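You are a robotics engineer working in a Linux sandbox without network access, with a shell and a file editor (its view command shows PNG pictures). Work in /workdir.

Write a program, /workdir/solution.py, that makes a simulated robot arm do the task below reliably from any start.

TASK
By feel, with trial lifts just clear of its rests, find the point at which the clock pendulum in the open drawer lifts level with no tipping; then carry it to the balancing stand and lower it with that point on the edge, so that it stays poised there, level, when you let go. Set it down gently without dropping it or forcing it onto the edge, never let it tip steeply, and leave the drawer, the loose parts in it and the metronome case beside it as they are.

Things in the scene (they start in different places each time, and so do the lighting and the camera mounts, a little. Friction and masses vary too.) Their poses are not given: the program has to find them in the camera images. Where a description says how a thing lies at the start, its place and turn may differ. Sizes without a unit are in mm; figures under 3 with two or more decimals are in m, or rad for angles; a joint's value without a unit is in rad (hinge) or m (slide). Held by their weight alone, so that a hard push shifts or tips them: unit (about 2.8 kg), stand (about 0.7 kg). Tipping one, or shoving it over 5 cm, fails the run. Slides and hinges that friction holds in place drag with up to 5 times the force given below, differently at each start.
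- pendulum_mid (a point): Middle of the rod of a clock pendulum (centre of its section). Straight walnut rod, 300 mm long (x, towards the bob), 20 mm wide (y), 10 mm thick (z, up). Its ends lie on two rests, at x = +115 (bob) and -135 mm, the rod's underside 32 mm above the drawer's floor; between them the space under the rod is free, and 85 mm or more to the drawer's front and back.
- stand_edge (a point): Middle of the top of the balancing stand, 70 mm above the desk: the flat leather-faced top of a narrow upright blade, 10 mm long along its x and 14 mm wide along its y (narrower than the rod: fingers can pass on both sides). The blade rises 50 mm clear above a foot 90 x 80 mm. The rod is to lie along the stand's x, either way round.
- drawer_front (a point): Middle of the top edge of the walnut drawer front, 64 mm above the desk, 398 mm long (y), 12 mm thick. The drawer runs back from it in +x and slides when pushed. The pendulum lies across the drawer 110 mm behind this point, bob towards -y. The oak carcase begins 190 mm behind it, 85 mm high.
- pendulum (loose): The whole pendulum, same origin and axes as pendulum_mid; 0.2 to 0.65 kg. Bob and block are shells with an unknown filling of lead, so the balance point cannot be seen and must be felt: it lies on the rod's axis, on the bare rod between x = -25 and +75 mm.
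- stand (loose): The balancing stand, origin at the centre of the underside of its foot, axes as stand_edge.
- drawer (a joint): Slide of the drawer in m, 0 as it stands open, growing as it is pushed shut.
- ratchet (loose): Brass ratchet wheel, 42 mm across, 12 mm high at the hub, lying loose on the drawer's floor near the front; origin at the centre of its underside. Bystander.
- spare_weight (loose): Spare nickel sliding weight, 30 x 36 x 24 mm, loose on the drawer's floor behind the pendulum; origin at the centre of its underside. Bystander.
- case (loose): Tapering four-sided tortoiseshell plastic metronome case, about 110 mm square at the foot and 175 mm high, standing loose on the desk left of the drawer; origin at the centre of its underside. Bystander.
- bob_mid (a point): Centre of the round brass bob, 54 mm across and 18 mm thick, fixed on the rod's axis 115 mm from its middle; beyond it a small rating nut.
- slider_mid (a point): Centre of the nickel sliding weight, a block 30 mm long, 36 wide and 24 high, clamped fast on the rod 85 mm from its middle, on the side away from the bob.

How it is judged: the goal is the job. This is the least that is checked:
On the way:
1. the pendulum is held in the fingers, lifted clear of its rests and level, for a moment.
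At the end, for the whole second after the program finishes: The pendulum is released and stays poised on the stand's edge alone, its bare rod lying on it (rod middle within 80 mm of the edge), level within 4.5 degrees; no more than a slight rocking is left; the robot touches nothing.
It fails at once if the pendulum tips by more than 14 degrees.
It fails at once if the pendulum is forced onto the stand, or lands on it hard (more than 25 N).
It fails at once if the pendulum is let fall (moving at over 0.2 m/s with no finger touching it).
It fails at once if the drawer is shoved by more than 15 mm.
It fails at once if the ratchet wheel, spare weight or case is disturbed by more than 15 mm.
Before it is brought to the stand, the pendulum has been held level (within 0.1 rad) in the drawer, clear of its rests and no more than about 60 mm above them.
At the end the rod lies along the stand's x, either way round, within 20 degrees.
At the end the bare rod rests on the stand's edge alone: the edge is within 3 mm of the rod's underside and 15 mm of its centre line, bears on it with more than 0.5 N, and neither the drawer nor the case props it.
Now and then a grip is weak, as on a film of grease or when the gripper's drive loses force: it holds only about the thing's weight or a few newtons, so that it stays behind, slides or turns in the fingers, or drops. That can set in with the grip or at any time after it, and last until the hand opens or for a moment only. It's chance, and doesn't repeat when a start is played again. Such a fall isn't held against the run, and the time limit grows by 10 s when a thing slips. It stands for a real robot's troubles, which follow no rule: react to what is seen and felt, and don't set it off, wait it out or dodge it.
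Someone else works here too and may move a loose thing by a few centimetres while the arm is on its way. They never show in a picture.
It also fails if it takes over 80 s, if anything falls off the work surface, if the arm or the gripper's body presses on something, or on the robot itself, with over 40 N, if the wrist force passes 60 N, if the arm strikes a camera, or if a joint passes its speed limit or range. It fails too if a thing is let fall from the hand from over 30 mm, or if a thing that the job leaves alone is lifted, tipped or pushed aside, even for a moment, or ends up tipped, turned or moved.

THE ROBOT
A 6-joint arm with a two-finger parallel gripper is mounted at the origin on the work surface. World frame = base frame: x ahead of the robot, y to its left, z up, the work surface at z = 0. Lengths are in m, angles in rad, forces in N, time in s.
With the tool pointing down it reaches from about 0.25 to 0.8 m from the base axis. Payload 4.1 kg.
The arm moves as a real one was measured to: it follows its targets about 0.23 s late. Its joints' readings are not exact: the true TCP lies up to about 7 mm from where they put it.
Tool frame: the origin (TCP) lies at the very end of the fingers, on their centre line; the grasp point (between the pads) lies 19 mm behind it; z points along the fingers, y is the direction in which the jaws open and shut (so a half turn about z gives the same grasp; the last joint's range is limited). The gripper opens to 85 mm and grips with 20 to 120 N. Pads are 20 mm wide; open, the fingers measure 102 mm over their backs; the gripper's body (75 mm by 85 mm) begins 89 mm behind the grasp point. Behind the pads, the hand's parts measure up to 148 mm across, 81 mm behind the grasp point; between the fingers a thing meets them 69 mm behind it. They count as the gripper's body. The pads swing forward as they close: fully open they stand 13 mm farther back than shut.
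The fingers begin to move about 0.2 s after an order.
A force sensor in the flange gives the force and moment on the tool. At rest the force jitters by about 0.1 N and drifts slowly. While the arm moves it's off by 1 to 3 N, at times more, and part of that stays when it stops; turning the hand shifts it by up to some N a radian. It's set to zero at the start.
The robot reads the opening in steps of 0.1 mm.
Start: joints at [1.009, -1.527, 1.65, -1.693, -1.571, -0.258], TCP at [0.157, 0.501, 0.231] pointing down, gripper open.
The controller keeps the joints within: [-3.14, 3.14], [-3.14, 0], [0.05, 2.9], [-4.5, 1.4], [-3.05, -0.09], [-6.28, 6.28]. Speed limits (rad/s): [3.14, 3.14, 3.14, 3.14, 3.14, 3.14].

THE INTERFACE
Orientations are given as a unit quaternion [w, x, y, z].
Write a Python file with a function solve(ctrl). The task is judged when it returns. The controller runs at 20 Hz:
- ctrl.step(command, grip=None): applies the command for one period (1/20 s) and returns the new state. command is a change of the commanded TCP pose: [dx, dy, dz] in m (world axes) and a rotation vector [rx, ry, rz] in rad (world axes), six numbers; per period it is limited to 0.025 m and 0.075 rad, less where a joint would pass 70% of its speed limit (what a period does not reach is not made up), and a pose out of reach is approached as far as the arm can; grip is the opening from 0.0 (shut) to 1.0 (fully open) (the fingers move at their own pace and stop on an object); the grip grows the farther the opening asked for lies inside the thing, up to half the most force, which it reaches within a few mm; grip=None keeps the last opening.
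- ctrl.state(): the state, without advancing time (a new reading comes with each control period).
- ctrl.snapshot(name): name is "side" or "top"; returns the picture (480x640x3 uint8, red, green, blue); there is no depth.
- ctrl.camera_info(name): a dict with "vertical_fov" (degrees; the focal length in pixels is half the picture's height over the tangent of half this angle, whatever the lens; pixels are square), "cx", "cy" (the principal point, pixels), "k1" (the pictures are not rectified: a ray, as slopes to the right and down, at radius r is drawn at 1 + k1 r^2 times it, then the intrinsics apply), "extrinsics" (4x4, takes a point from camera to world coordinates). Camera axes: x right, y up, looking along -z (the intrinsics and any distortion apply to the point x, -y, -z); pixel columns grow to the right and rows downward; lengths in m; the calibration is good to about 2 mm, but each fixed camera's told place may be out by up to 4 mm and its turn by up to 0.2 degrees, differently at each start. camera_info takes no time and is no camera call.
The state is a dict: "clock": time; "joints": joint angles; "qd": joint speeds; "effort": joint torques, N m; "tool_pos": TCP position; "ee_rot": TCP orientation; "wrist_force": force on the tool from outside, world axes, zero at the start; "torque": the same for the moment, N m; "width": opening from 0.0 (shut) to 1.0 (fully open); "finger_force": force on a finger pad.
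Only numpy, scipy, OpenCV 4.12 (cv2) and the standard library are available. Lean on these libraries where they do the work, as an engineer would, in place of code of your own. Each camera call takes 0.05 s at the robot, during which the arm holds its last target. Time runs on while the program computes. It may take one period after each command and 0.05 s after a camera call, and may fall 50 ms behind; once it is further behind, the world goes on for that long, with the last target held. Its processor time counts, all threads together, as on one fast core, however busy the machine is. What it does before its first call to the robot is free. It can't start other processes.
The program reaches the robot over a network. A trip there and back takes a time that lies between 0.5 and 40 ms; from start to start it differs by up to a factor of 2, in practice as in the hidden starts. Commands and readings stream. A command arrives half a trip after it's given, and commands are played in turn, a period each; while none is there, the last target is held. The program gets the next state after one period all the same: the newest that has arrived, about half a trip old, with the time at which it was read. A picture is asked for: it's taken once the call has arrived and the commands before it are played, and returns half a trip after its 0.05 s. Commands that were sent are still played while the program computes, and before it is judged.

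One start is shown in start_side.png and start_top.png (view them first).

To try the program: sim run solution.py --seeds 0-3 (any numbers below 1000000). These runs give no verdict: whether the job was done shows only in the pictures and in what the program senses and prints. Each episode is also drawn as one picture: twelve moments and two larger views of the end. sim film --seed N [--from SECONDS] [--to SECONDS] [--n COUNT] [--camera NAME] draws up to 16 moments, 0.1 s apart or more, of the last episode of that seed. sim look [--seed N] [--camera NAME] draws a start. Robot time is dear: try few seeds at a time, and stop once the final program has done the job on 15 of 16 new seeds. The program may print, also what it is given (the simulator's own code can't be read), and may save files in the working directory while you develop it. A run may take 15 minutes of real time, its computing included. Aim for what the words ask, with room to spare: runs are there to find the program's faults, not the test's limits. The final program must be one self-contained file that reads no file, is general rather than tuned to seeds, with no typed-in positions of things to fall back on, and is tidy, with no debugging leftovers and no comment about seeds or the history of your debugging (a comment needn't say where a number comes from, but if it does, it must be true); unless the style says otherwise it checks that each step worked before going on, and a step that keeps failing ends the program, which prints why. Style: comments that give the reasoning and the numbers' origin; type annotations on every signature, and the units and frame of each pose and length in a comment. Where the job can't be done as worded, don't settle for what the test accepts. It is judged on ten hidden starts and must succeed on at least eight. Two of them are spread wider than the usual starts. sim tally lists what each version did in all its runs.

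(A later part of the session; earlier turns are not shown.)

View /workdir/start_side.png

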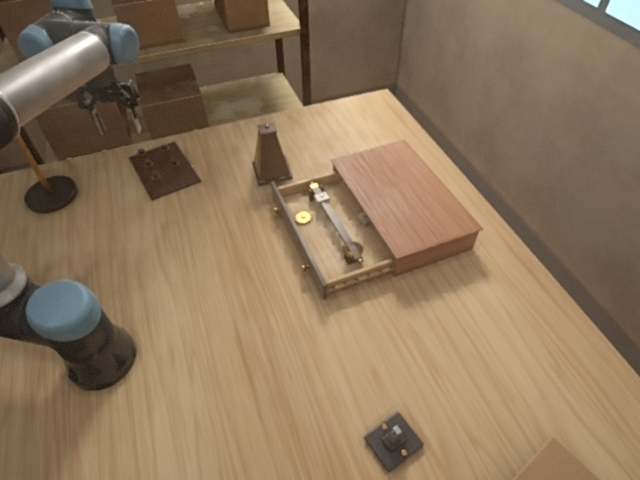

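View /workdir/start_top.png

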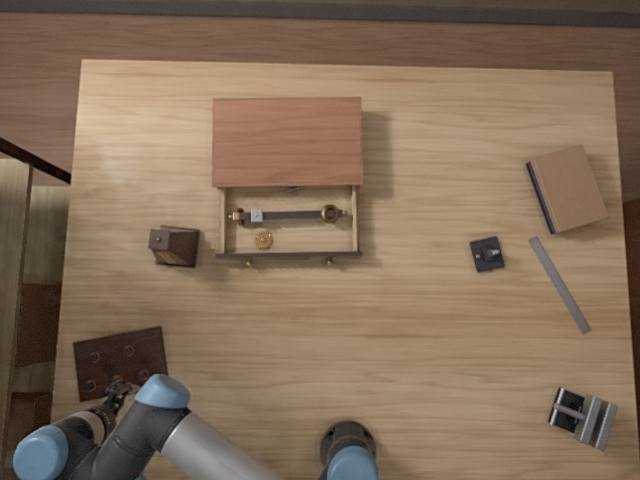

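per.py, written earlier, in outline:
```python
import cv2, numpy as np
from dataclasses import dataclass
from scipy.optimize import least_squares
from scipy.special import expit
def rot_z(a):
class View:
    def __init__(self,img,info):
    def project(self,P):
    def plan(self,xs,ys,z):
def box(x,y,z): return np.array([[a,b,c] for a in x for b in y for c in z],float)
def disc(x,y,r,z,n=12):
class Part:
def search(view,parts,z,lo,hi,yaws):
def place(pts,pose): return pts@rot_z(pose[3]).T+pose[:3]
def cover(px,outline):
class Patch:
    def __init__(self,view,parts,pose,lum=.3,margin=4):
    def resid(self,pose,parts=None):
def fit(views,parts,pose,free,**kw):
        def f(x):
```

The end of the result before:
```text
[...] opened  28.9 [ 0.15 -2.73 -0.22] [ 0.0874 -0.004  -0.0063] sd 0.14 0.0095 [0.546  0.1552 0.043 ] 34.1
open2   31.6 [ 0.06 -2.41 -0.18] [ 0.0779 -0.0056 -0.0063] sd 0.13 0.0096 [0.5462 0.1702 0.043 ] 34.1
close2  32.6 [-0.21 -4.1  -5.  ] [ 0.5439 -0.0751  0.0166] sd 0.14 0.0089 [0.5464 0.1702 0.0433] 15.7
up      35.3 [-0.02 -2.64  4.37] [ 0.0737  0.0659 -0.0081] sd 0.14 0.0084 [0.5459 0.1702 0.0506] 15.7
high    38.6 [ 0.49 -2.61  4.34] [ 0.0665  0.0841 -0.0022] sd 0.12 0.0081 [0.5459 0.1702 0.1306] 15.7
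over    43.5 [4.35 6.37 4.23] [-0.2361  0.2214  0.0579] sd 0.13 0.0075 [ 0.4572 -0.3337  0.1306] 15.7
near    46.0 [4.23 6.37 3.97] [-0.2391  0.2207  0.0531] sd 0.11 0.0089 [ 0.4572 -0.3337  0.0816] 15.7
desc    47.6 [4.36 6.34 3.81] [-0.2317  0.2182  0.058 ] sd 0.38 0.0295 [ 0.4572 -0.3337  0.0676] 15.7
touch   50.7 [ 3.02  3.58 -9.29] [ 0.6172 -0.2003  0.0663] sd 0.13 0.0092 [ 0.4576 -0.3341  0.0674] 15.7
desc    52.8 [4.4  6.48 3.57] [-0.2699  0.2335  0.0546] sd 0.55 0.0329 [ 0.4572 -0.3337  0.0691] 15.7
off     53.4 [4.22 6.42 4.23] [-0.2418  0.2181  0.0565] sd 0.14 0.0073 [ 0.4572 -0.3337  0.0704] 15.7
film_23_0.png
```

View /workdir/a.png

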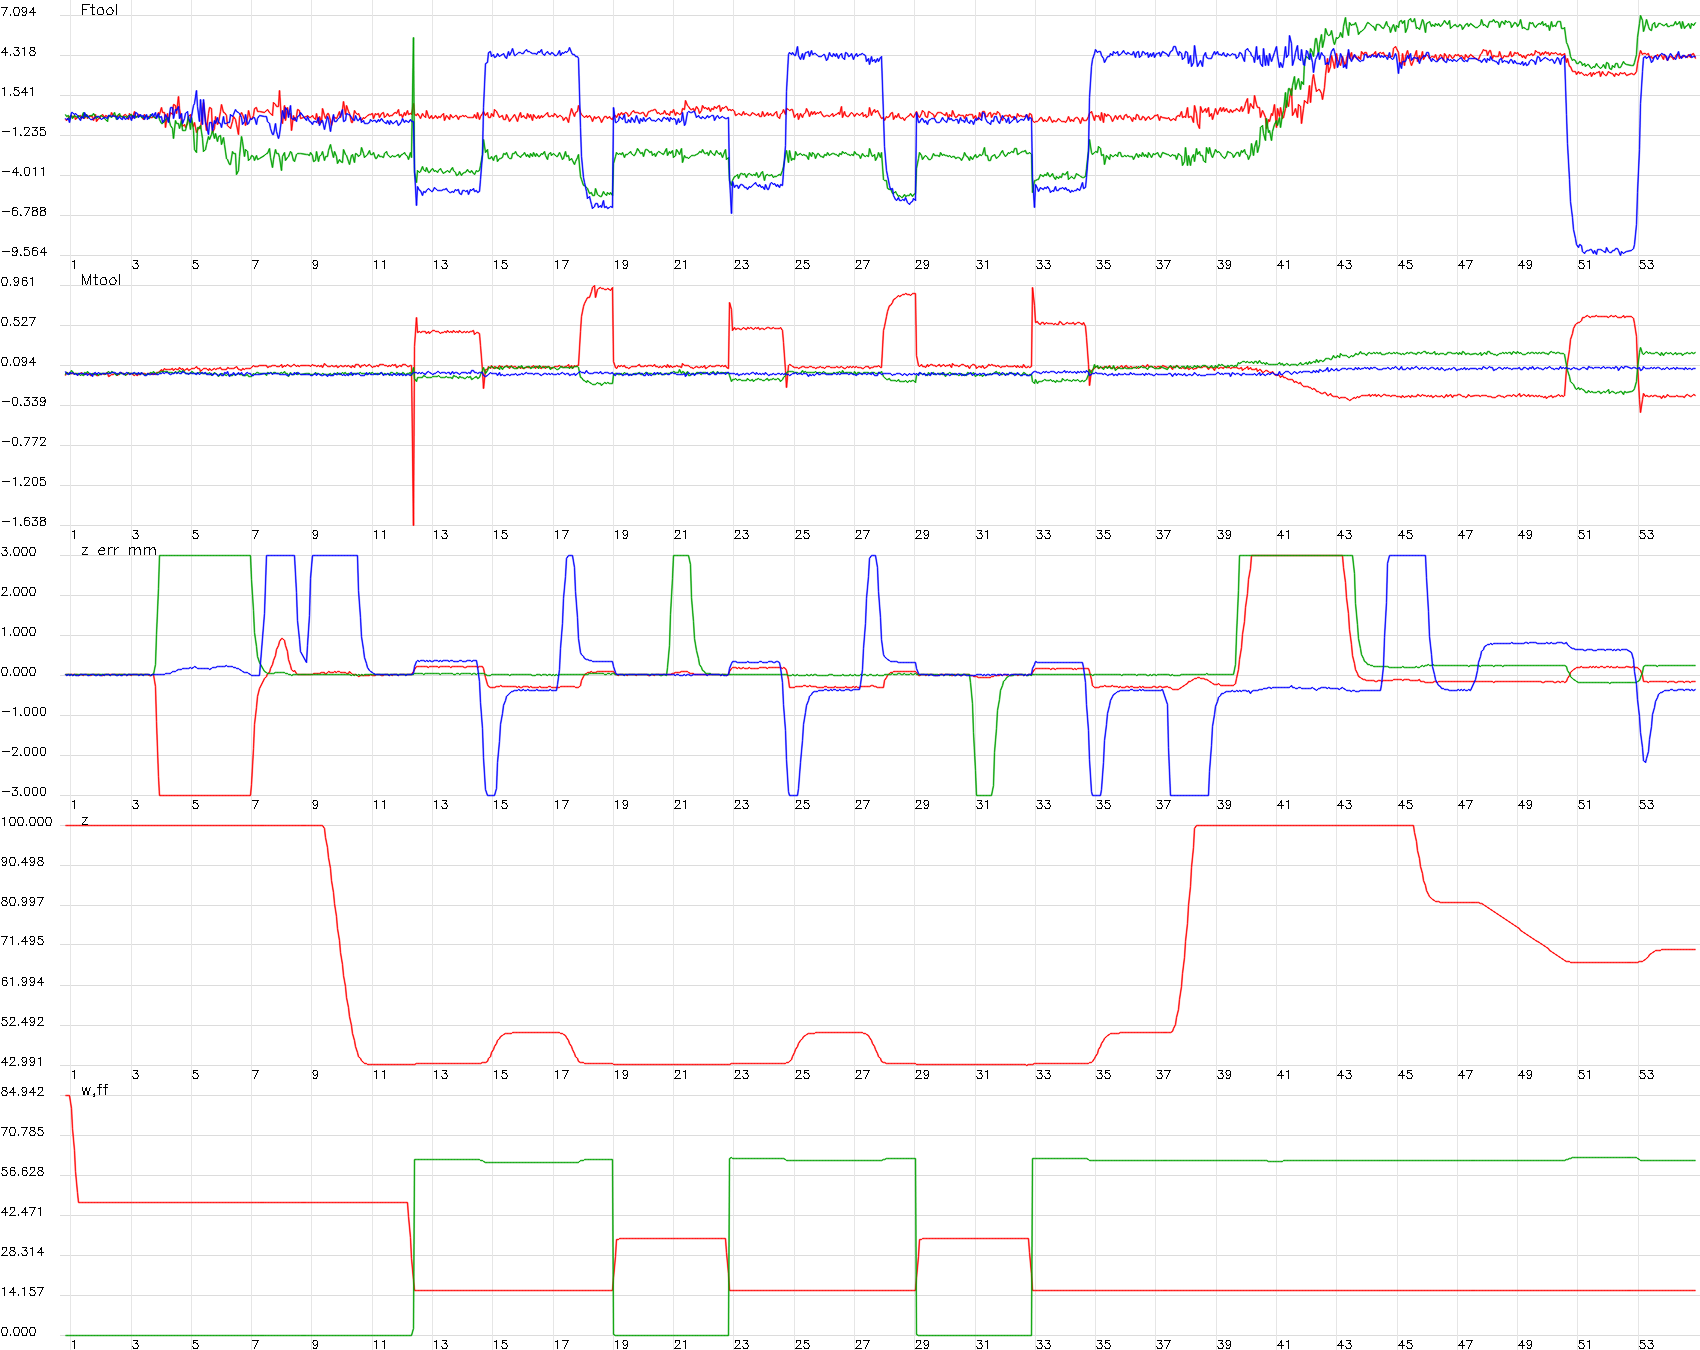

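```bash
cd /workdir; cat > t3.py <<'E'
import pickle,numpy as np,cv2
from per import *
from scipy.spatial.transform import Rotation as Rot
np.set_printoptions(precision=4,suppress=True,linewidth=200)
log,pics=pickle.load(open("log0.pk","rb"))
def fk(q):
    T=np.eye(4); Ts=[]
    for t,d,a,al in zip(q+[np.pi,0,0,0,0,0],[.1625,0,0,.1333,.0997,.0996],[0,-.425,-.3922,0,0,0],[np.pi/2,0,0,np.pi/2,-np.pi/2,0]):
        Ts.append(T); c,s,ca,sa=np.cos(t),np.sin(t),np.cos(al),np.sin(al)
        T=T@np.array([[c,-s*ca,s*sa,a*c],[s,c*ca,-c*sa,a*s],[0,sa,ca,d],[0,0,0,1]])
    return T,Ts
for i in (0,300,900): print(fk(log[i]["joints"])[0][:3,3],log[i]["tool_pos"])
import itertools
for tag,g in itertools.groupby(log,lambda l:l["tag"]):
    g=list(g); g=g[len(g)//2:]
    if tag: 
        e=np.array([l["effort"] for l in g]); R=Rot.from_quat([l["ee_rot"] for l in g],scalar_first=True)
        print(f"{tag:7s}",e.mean(0),e.std(0),np.mean([l["tool_pos"]-l["cmd"] for l in g],0)*1e3,np.std([l["tool_pos"] for l in g],0)*1e3, R.mean().as_euler("xyz")*1e3)
rows=[]
for n in ("hi","hover","lifted","near"):
    r,st=pics[n]; row=[]
    for x in r:
        v=View(*x); row.append(show(v,[Part(box((-.001,.001),(-.001,.001),(-.001,.001)),0)],np.r_[st["tool_pos"][:2],.06,0],3,(130,70)))
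    rows.append(np.hstack(row))
cv2.imwrite("b.png",np.vstack(rows))
E
python3 t3.py
```

View /workdir/b.png

View /workdir/pics/film_23_0.png

```text
[0.1576 0.5005 0.4396] [0.157  0.5009 0.2312]
[0.546  0.1695 0.2589] [0.5459 0.1702 0.0506]
[ 0.4567 -0.3342  0.2905] [ 0.4572 -0.3337  0.0822]
rest    [  0.0033 -25.1598 -22.9323  -2.5048  -0.0028  -0.0012] [0.0116 0.0128 0.0141 0.0106 0.0171 0.014 ] [0.0038 0.0054 0.0041] [0.0029 0.0026 0.004 ] [-3141.5729     0.094   1267.    ]
open    [  0.0071 -33.5531 -19.5798  -2.504   -0.0005  -0.0011] [0.015  0.0112 0.0158 0.0109 0.0115 0.013 ] [0.0018 0.0076 0.0039] [0.0045 0.0038 0.0045] [3141.5905   -0.0093 1558.28  ]
close   [ -0.1395 -30.9673 -18.1465  -2.3903   0.0056  -0.0169] [0.0141 0.014  0.01   0.0166 0.0156 0.0163] [0.2056 0.0317 0.3514] [0.0037 0.0032 0.0045] [3140.8308   -0.0632 1558.2864]
closed  [ -0.1287 -30.9669 -18.144   -2.3887   0.0079  -0.0126] [0.0111 0.0122 0.0126 0.012  0.0171 0.0135] [0.2041 0.0296 0.351 ] [0.0053 0.0035 0.0048] [3140.8354   -0.0604 1558.2876]
up      [  0.0019 -35.6637 -21.5916  -2.9124  -0.0696  -0.0011] [0.0153 0.0109 0.0109 0.0134 0.0152 0.0114] [-0.3027  0.0042 -0.3775] [0.0044 0.0037 0.0058] [-3140.5615     0.0116  1558.2714]
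dn      [ -0.3006 -30.5579 -18.5312  -2.7591   0.0361  -0.008 ] [0.0114 0.0286 0.0256 0.0175 0.0063 0.0186] [0.0803 0.028  0.3376] [0.0061 0.0031 0.0041] [3141.1384   -0.0102 1558.3104]
opened  [ -0.0023 -33.5431 -19.5856  -2.5035  -0.0038  -0.0019] [0.0132 0.0148 0.0145 0.0161 0.0147 0.0165] [0.0035 0.0055 0.0036] [0.0036 0.0049 0.0032] [3141.5889   -0.0074 1558.2738]
open2   [  0.0077 -33.1036 -19.5358  -2.5157  -0.0063  -0.0014] [0.0138 0.0108 0.0049 0.0077 0.0155 0.0147] [0.0041 0.0205 0.0048] [0.0022 0.0127 0.0031] [3141.5884   -0.0122 1558.2732]
close2  [ -0.1004 -30.6326 -18.2718  -2.4544   0.0458  -0.003 ] [0.0112 0.0159 0.0112 0.0121 0.0113 0.0151] [0.1767 0.0092 0.3235] [0.0027 0.004  0.0047] [3140.9193   -0.0032 1558.2876]
up      [  0.0027 -35.2011 -21.5609  -2.9229  -0.0084  -0.0042] [0.0144 0.0141 0.0164 0.016  0.0141 0.0177] [-0.3031 -0.0041 -0.3747] [0.0056 0.0042 0.0052] [-3140.5638     0.0401  1558.2756]
dn      [ -0.2771 -30.3109 -18.5524  -2.7222   0.0455   0.0037] [0.0148 0.0418 0.0098 0.0172 0.0152 0.0111] [0.0838 0.021  0.3168] [0.0037 0.0058 0.0075] [3141.1429    0.0059 1558.3176]
opened  [ -0.0016 -33.1039 -19.5379  -2.5104   0.0006  -0.0012] [0.0121 0.0176 0.0161 0.0158 0.0116 0.0168] [0.0028 0.0057 0.0027] [0.0046 0.0042 0.0049] [3141.5899   -0.0061 1558.2756]
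open2   [ -0.0094 -33.5417 -19.579   -2.5093   0.0013   0.0067] [0.0151 0.0148 0.0149 0.0154 0.0119 0.0094] [ 0.0045 -0.0057  0.0048] [0.0061 0.0152 0.0045] [3141.5849   -0.0102 1558.2816]
close2  [ -0.1269 -31.0752 -18.3813  -2.4931   0.0355  -0.0177] [0.0161 0.0152 0.0125 0.0178 0.0138 0.0121] [0.1549 0.018  0.3165] [0.0044 0.0038 0.0044] [3140.9756   -0.0224 1558.2822]
up      [ -0.0006 -35.6618 -21.5938  -2.9084  -0.0765   0.0013] [0.0129 0.014  0.0148 0.0134 0.013  0.013 ] [-0.3026  0.0035 -0.3792] [0.005  0.004  0.0064] [-3140.5609     0.0117  1558.2732]
high    [ -0.0087 -33.805  -23.6347  -2.9125  -0.0731  -0.0001] [0.0157 0.0121 0.0202 0.0136 0.0148 0.0185] [-0.2586  0.0082 -0.4305] [0.0049 0.0047 0.0322] [-3140.5453     0.0123  1558.2744]
over    [  0.012  -33.1734 -23.5882  -2.8898  -0.0692   0.0047] [0.018  0.0194 0.0146 0.0081 0.0141 0.0125] [-0.1453  0.2372 -0.3905] [0.0053 0.0282 0.0047] [-3140.6156     0.3069   338.4565]
near    [ -0.0015 -34.2179 -22.4226  -2.8908  -0.0673   0.0046] [0.0154 0.0107 0.0147 0.0126 0.0147 0.0164] [-0.1669  0.2334 -0.377 ] [0.0038 0.0044 0.004 ] [-3140.6243     0.3015   338.3961]
desc    [  0.0021 -34.4452 -22.1154  -2.8942  -0.0665   0.0003] [0.0233 0.1682 0.1552 0.0168 0.0145 0.0103] [-0.1705  0.2366  0.7993] [0.0045 0.0055 2.2342] [-3140.6339     0.2968   338.3939]
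touch   [ -0.3159 -27.4683 -17.7326  -2.5096   0.0174  -0.0078] [0.013  0.0157 0.0143 0.0138 0.0169 0.0148] [ 0.2001 -0.1906  0.6285] [0.0038 0.0056 0.0052] [3140.4425   -0.4277  338.4428]
desc    [  0.0294 -34.3646 -21.8171  -2.801   -0.0668  -0.0076] [0.0499 0.6193 0.6248 0.2169 0.0155 0.0163] [-0.1075  0.164  -1.8824] [0.1032 0.1143 0.5744] [-3140.9823     0.1642   338.3983]
off     [ -0.0019 -34.5028 -22.1104  -2.8942  -0.0712  -0.0014] [0.0147 0.0158 0.0113 0.0105 0.0108 0.0115] [-0.1727  0.2405 -0.3742] [0.003  0.0043 0.0048] [-3140.6305     0.3      338.3993]
```

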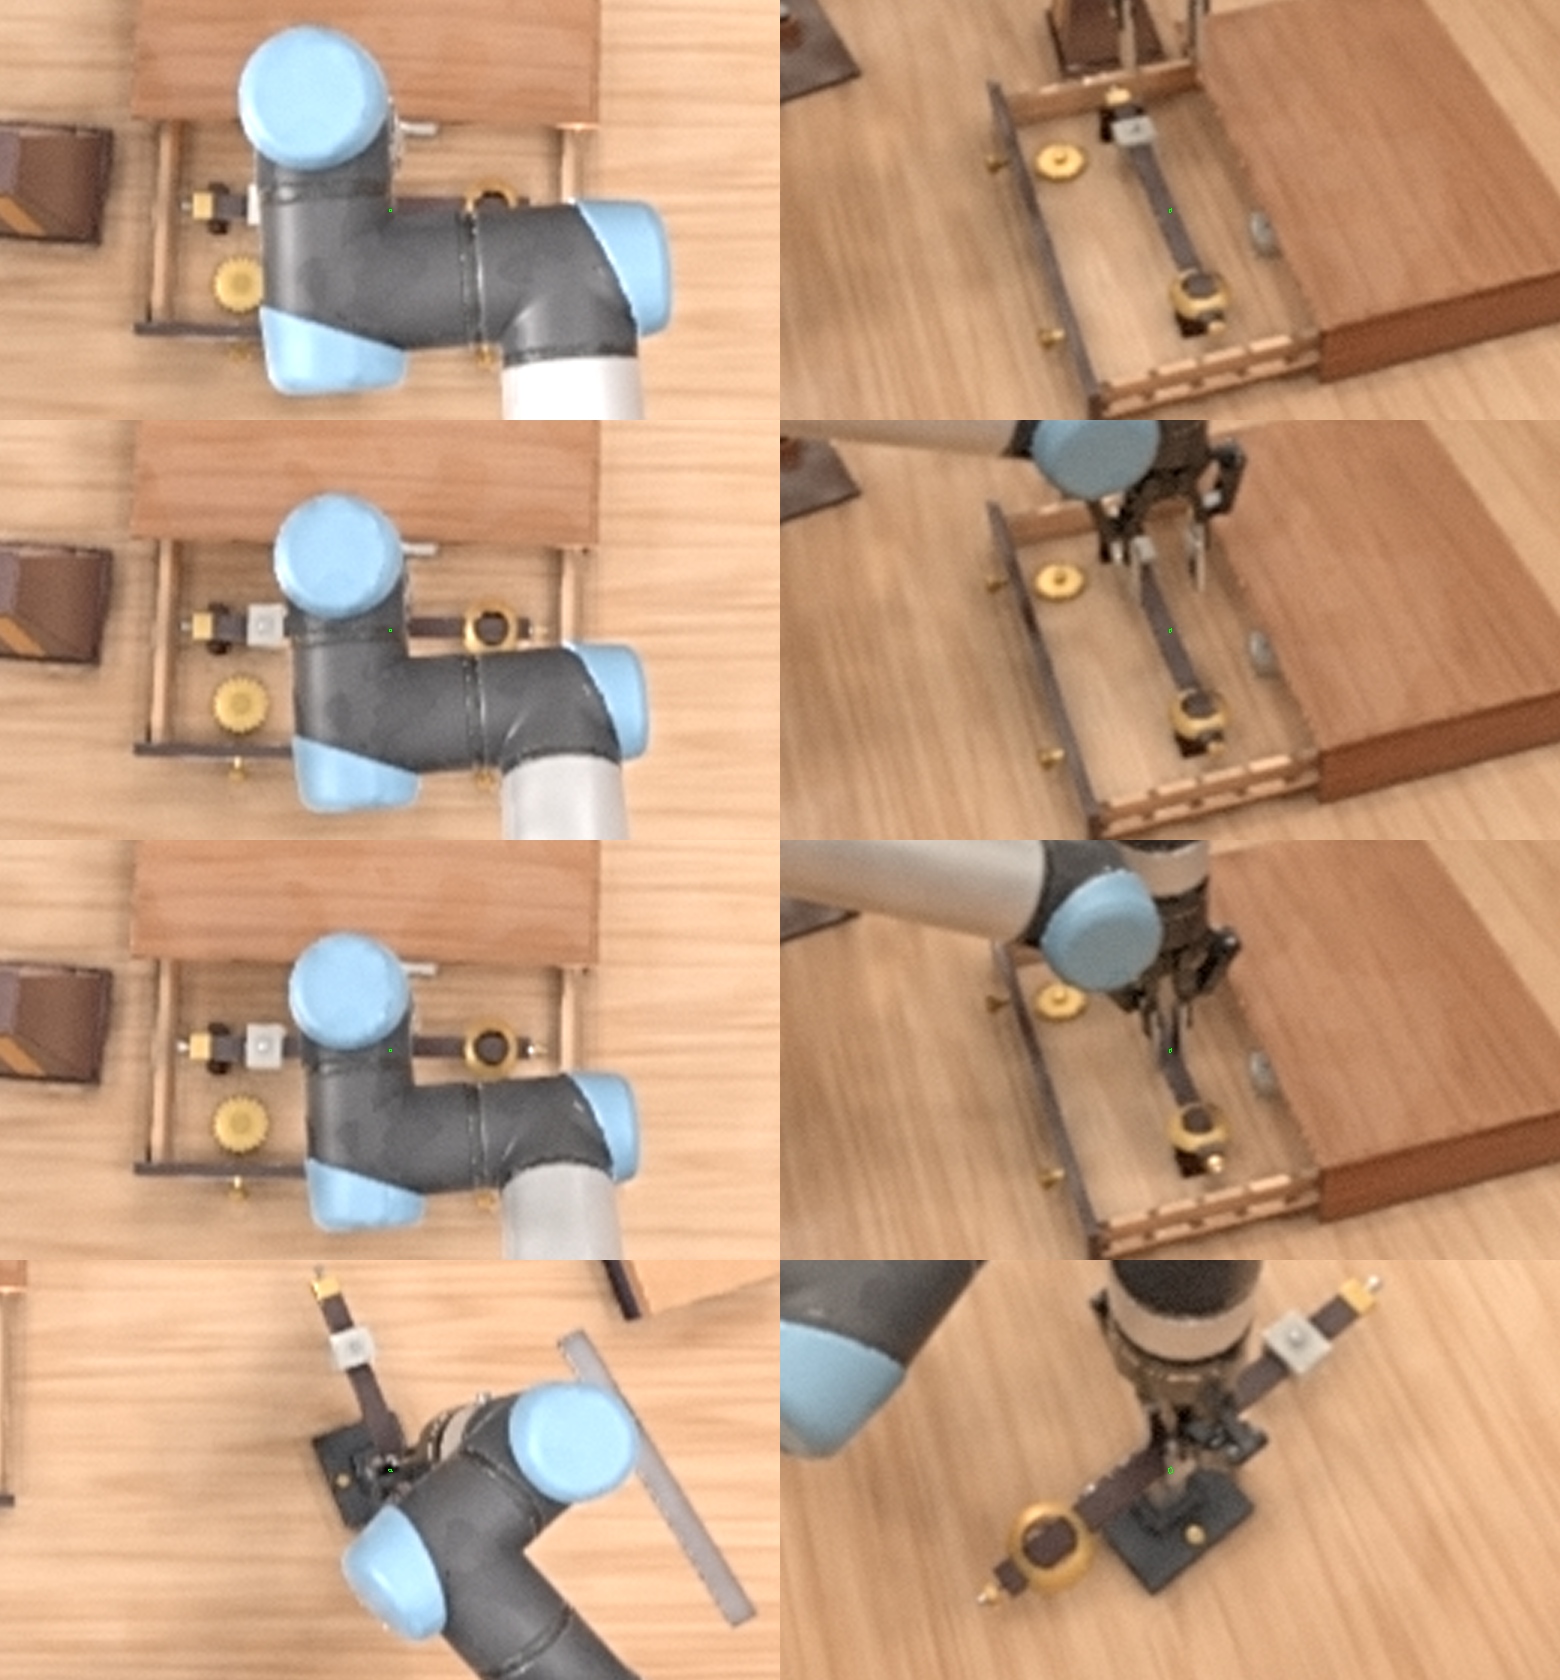

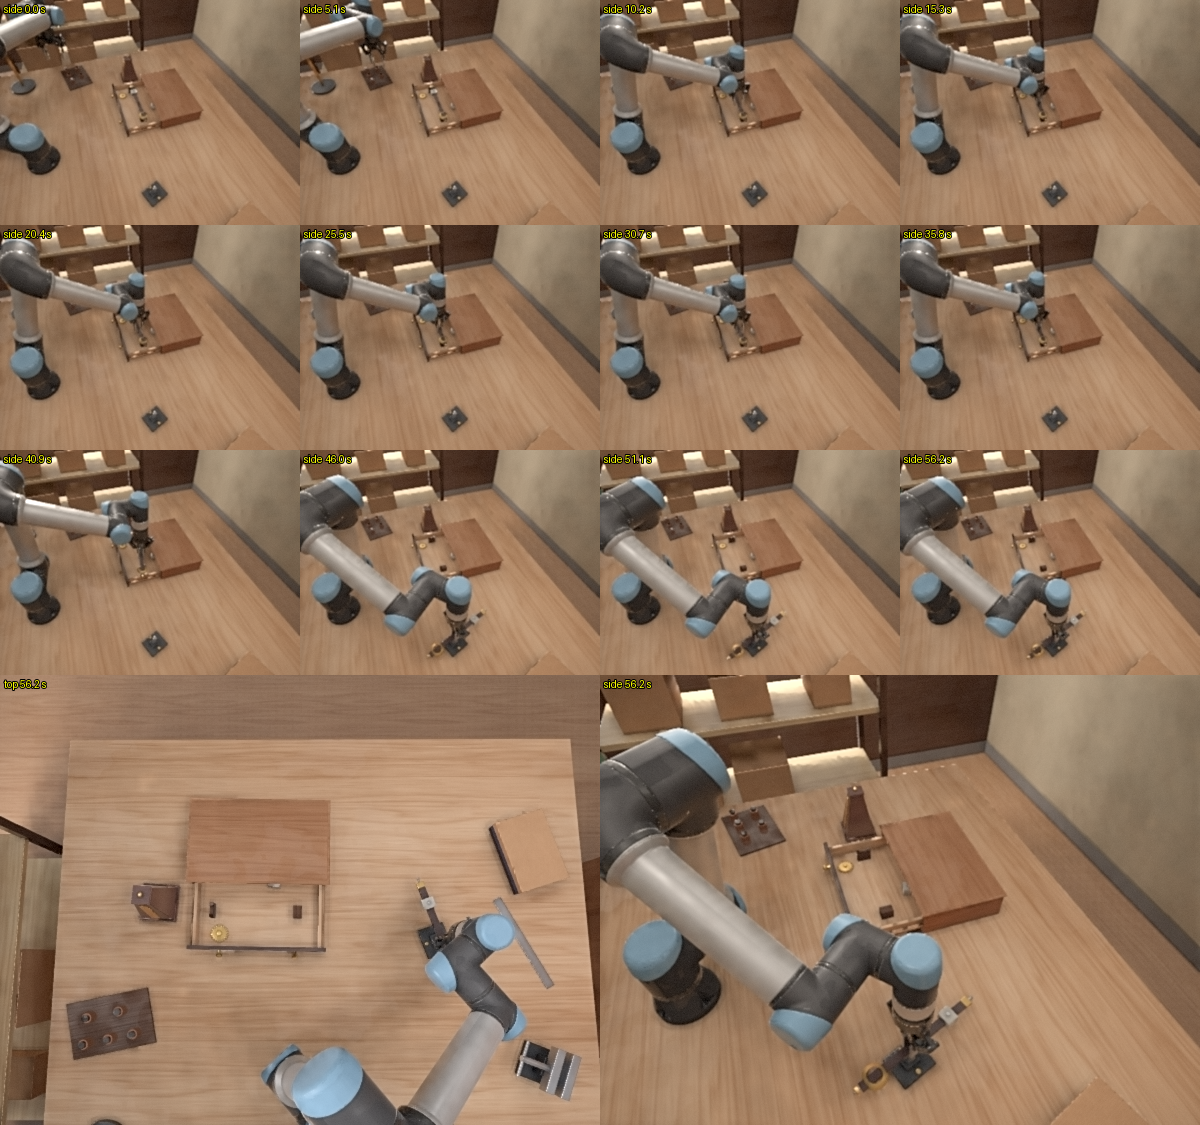

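```bash
cd /workdir; cat > kin.py <<'E'
import numpy as np
def frames(q):
    T=np.eye(4); Ts=[T]
    for t,d,a,al in zip(q+[np.pi,0,0,0,0,0],[.1625,0,0,.1333,.0997,.3079],[0,-.425,-.3922,0,0,0],[np.pi/2,0,0,np.pi/2,-np.pi/2,0]):
        c,s,ca,sa=np.cos(t),np.sin(t),np.cos(al),np.sin(al)
        T=T@np.array([[c,-s*ca,s*sa,a*c],[s,c*ca,-c*sa,a*s],[0,sa,ca,d],[0,0,0,1]]); Ts.append(T)
    return np.array(Ts)
def jac(Ts,k=6):
    J=np.r_[np.cross(Ts[:6,:3,2],Ts[k,:3,3]-Ts[:6,:3,3]).T,Ts[:6,:3,2].T]; J[:,k:]=0; return J
def reg(q):
    Ts=frames(q); return np.array([jac(Ts,k)[2] for k in (2,3,5,6)]).T
E
cat > t4.py <<'E'
import pickle,itertools
from kin import *
from scipy.spatial.transform import Rotation as Rot
np.set_printoptions(precision=4,suppress=True,linewidth=200)
log,pics=pickle.load(open("log0.pk","rb"))
G=[]
for tag,g in itertools.groupby(log,lambda l:l["tag"]):
    g=list(g); g=g[len(g)//3:]
    if tag: G.append((tag,{k:np.mean([l[k] for l in g],0) for k in("joints","effort","wrist_force","torque","ee_rot")}))
E=[g for t,g in G if t in("rest","open","opened","open2")]
A=np.vstack([reg(g["joints"])[:,:3] for g in E]); b=np.concatenate([g["effort"]-7.5*reg(g["joints"])[:,3] for g in E])
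w=np.r_[np.linalg.lstsq(A,b,rcond=None)[0],7.5]; print(w,(b-A@w[:3]).reshape(-1,6))
X=[]
for t,g in G:
    W=-np.linalg.solve(jac(frames(g["joints"])).T,g["effort"]-reg(g["joints"])@w)
    R=Rot.from_quat(g["ee_rot"],scalar_first=True).inv(); x=np.r_[R.apply(W[:3]),R.apply(W[3:]),R.apply(g["wrist_force"]),R.apply(g["torque"])]; X.append(x)
    print(f"{t:7s}",x)
X=np.array(X); 
for i,j in ((2,1),(5,6),(8,7),(10,11),(13,12),(19,21)):
    d=X[i]-X[j]; print(G[i][0],G[j][0],d[:6],d[6:],"L",-(d[9]-d[3])/d[1])
for l in log:
    if 14.4<l["clock"]<15.6 or 50.3<l["clock"]<51.2 or 11.9<l["clock"]<12.5: print(round(l["clock"],3),l["cmd"][2]*1e3,l["tool_pos"][2]*1e3,l["wrist_force"][2],l["width"]*85,l["finger_force"])
E
python3 t4.py
```

```text
[55.2264 27.3597 17.5562  7.5   ] [[ 0.0033 -0.2604 -0.0316 -0.0072 -0.0005 -0.0011]
 [ 0.0066  0.0026  0.0604 -0.0048 -0.0023 -0.0009]
 [-0.0034  0.014   0.0571 -0.0075 -0.0032 -0.0045]
 [ 0.0261  0.0092  0.0612 -0.0132 -0.0094  0.0013]
 [-0.0016  0.0044  0.0626 -0.0118 -0.0009 -0.0002]
 [-0.0266  0.0076  0.0688 -0.0113 -0.0025  0.0062]]
rest    [ 0.5502  0.0049  0.1283  0.0006 -0.1639  0.0011  0.0673  0.0387  0.0155 -0.0048  0.0018  0.0011]
open    [ 0.044   0.1677 -0.0866  0.0652 -0.0123  0.0009  0.189  -2.6731 -0.327   0.0849  0.0001 -0.0045]
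close   [-0.0566 -1.0653 -4.9633  0.0554 -0.0181  0.017   0.0713 -3.7099 -5.0603  0.4531 -0.0357  0.0087]
closed  [-0.095  -1.0573 -4.9733  0.0581 -0.0074  0.0082  0.0331 -3.8601 -5.1387  0.4505 -0.0408  0.0102]
up      [ 0.0742  0.2049  4.1173  0.0731  0.048   0.0052  0.0598 -2.6349  4.456   0.0697  0.0683 -0.0038]
dn      [-0.2869 -2.6209 -5.8383  0.0218 -0.0104  0.0117 -0.0444 -5.2799 -5.9882  0.8934 -0.1038  0.0112]
opened  [ 0.0586  0.1358 -0.1048  0.06   -0.0162  0.0045  0.3056 -2.4584 -0.1809  0.0804 -0.0009 -0.0051]
open2   [-0.0016  0.1648 -0.1183  0.0762  0.0086 -0.0013  0.6024 -2.478   0.0041  0.0785  0.0084  0.0024]
close2  [-0.1908 -1.2795 -4.8263  0.0414 -0.0083  0.0051  0.1794 -4.0247 -4.7712  0.4903 -0.0651 -0.0009]
up      [ 0.0644  0.216   4.1116  0.0847 -0.009   0.004   0.1901 -2.5906  4.2579  0.0707  0.0101 -0.003 ]
dn      [-0.2313 -2.4222 -5.4109  0.0008 -0.0132 -0.001   0.0336 -5.3521 -5.5562  0.8222 -0.0777 -0.0058]
opened  [ 0.055   0.1747 -0.1098  0.0766 -0.0172  0.0002  0.1729 -2.7285 -0.2169  0.0887 -0.0029 -0.0059]
open2   [ 0.0966  0.1824 -0.1197  0.0795 -0.0291 -0.0062  0.0426 -2.4504 -0.1594  0.0785 -0.0046 -0.0052]
close2  [-0.188  -1.4213 -4.8093  0.0306 -0.0158  0.0208 -0.2019 -4.0817 -5.0011  0.544  -0.0748  0.0167]
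up      [ 0.063   0.206   4.1185  0.0733  0.0591 -0.001  -0.02   -2.6556  4.3918  0.0734  0.0644 -0.0068]
high    [ 0.1178  0.3245  4.133   0.1119  0.0369 -0.0012  0.4557 -2.5456  4.3731  0.0639  0.0821 -0.0009]
over    [ 0.1909  0.4142  4.2415  0.1239  0.0127 -0.0049  4.349   6.2808  4.1702 -0.2372  0.2223  0.0576]
near    [ 0.1507  0.2293  4.1884  0.0753  0.0217 -0.0053  4.2154  6.4078  3.9728 -0.241   0.22    0.052 ]
desc    [ 0.1376  0.2041  4.1153  0.0749  0.0263 -0.      4.3557  6.3786  3.815  -0.2326  0.2202  0.0577]
touch   [-1.187  -2.7382 -9.2326  0.0169  0.0201  0.0075  3.0111  3.5713 -9.293   0.6179 -0.2     0.0666]
desc    [ 0.1289  0.1666  2.2175  0.046   0.0285  0.0098  4.3125  6.3793  1.9376 -0.2301  0.213   0.0558]
off     [ 0.1472  0.2187  4.1592  0.0761  0.0253 -0.0005  4.1941  6.409   4.2271 -0.2421  0.2185  0.057 ]
close open [-0.1005 -1.233  -4.8767 -0.0098 -0.0057  0.0161] [-0.1177 -1.0368 -4.7333  0.3681 -0.0358  0.0132] L 0.3065177303289426
dn opened [-0.3454 -2.7568 -5.7334 -0.0381  0.0058  0.0072] [-0.35   -2.8215 -5.8073  0.813  -0.1028  0.0163] L 0.30873109053930914
close2 open2 [-0.1892 -1.4443 -4.7081 -0.0348 -0.0169  0.0064] [-0.423  -1.5467 -4.7753  0.4118 -0.0735 -0.0033] L 0.3092000706952788
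dn opened [-0.2863 -2.5969 -5.3011 -0.0758  0.004  -0.0011] [-0.1393 -2.6237 -5.3392  0.7336 -0.0748  0.0001] L 0.31165352706637817
close2 open2 [-0.2847 -1.6036 -4.6896 -0.0489  0.0133  0.027 ] [-0.2445 -1.6312 -4.8417  0.4654 -0.0702  0.0219] L 0.3207473146760751
touch off [ -1.3342  -2.9569 -13.3918  -0.0592  -0.0052   0.008 ] [ -1.183   -2.8378 -13.5202   0.86    -0.4185   0.0097] L 0.31084570716249654
11.908 43.0 43.00759966219638 0.489707961207001 46.78185011709602 0.0
11.958 43.0 43.00759966219638 0.2770260595386249 46.78185011709602 0.0
12.008 43.0 43.002476800834735 0.0714243777119998 46.78185011709602 0.0
12.058 43.0 43.00759966219638 0.3452689561813843 46.78185011709602 0.0
12.108 43.0 42.99580265427608 0.23516758309370955 46.78185011709602 0.0
12.158 43.0 43.002476800834735 0.27754692071845216 46.78185011709602 0.0
12.208 43.0 43.002476800834735 0.3803159252775347 41.9764637002342 0.0
12.258 43.0 43.002476800834735 0.1800022058251473 34.627049180327866 0.0
12.308 43.0 43.002476800834735 0.3263572262394775 27.136299765807966 0.0
12.358 43.0 43.03825451961392 0.27913627297369487 19.78688524590164 2.386785876005888
12.408 43.0 43.21799207756013 3.6306942755520892 15.688173302107728 61.95307882502675
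12.458 43.0 43.334528455795535 6.145555167480342 15.688173302107728 62.099900376051664
14.408 43.0 43.352152901883365 5.153238883024125 15.688173302107728 61.99961721897125
14.458 43.0 43.35370215510659 5.069034706296672 15.688173302107728 61.9995928555727
14.508 43.13472917614929 43.34702556524314 5.215964951489761 15.688173302107728 61.99959950521588
14.558 43.509786071916245 43.35095011189115 5.157070092105801 15.688173302107728 61.99456488713622
14.608 44.08147473827947 43.38582223695551 4.348649976023369 15.688173302107728 61.92127168178558
14.658 44.80609922621757 43.467315191619726 2.5842313005151345 15.688173302107728 61.75841381731061
14.708 45.63996358670914 43.58512118289459 -0.688537180854922 15.688173302107728 61.434418180292596
14.758 46.539371870732815 43.67837012884652 -3.722861263267596 15.688173302107728 61.16710117086768
14.808 47.46062812926718 43.9309834490718 -3.7912931561418945 15.688173302107728 61.14769290201366
14.858 48.36003641329085 44.445550893571784 -4.516234159478729 15.688173302107728 61.115050530061126
14.908 49.193900773782424 45.10283940554921 -4.536028547638844 15.688173302107728 61.10692346468568
14.958 49.918525261720525 45.84873872621395 -4.1929577149640025 15.688173302107728 61.11713832244277
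15.008 50.49021392808375 46.632349704308666 -4.330803341548406 15.688173302107728 61.11791322939098
15.058 50.8652708238507 47.41241240590323 -4.141019995981047 15.688173302107728 61.11392414197326
15.108 51.0 48.16029445573441 -4.224186636165999 15.688173302107728 61.11503764986992
15.158 51.0 48.81933536567144 -4.4106728760175145 15.688173302107728 61.115089589729905
15.208 51.0 49.34020836869852 -4.244814615984092 15.688173302107728 61.11483053304255
15.258 51.0 49.75941337036043 -4.254283465559278 15.688173302107728 61.115146866068244
15.308 51.0 50.036324294546475 -4.3369241511346655 15.688173302107728 61.11529357731342
15.358 51.0 50.23615130632828 -4.429797219286257 15.688173302107728 61.11482857726514
15.408 51.0 50.368381549524265 -4.1196873097074365 15.688173302107728 61.11479373648763
15.458 51.0 50.453317121486094 -4.093048552519818 15.688173302107728 61.114672450348735
15.508 51.0 50.51195504038515 -4.529935222579906 15.688173302107728 61.114824106916785
15.558 51.0 50.54885055697453 -4.2927181843003375 15.688173302107728 61.11485064961016
50.308 68.24999999999999 69.05457997816596 -4.178911494425752 15.688173302107728 61.6047805454582
50.358 67.99999999999999 68.80539827254205 -4.083337461063028 15.688173302107728 61.60507530905306
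50.408 67.74999999999999 68.55625887705962 -3.658303428601556 15.688173302107728 61.604585498571396
50.458 67.49999999999999 68.3017591490136 -4.053874475666258 15.688173302107728 61.605569338425994
50.508 67.24999999999999 68.044909407947 -4.169542390338668 15.688173302107728 61.60550848580897
50.558 66.99999999999999 67.7999657172102 -4.309833012423736 15.688173302107728 61.605218444019556
50.608 66.74999999999999 67.57051352845673 -0.18391821849377749 15.688173302107728 61.983980778604746
50.658 66.74999999999999 67.51944775913054 1.8122087367136213 15.688173302107728 62.16986317187548
50.708 66.74999999999999 67.46800633277911 4.3071052945575445 15.688173302107728 62.406848184764385
50.758 66.74999999999999 67.4388906262357 5.873730802035775 15.688173302107728 62.572402004152536
50.808 66.74999999999999 67.42167765951606 6.957164881417943 15.688173302107728 62.681394182145596
50.858 66.74999999999999 67.41353380531027 7.806043609973757 15.688173302107728 62.75712428614497
50.908 66.74999999999999 67.3903741707842 8.435443419449378 15.688173302107728 62.80632080510259
50.958 66.74999999999999 67.39968416814483 8.839265419266049 15.688173302107728 62.839543987065554
51.008 66.74999999999999 67.39337777092032 9.062926926726632 15.688173302107728 62.86018576472998
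51.058 66.74999999999999 67.38105120750973 8.832288821531606 15.688173302107728 62.87500245496631
51.108 66.74999999999999 67.39247490342996 8.927773441690027 15.688173302107728 62.88829492405057
51.158 66.74999999999999 67.37653535247023 9.30539403966471 15.688173302107728 62.897517029196024
```

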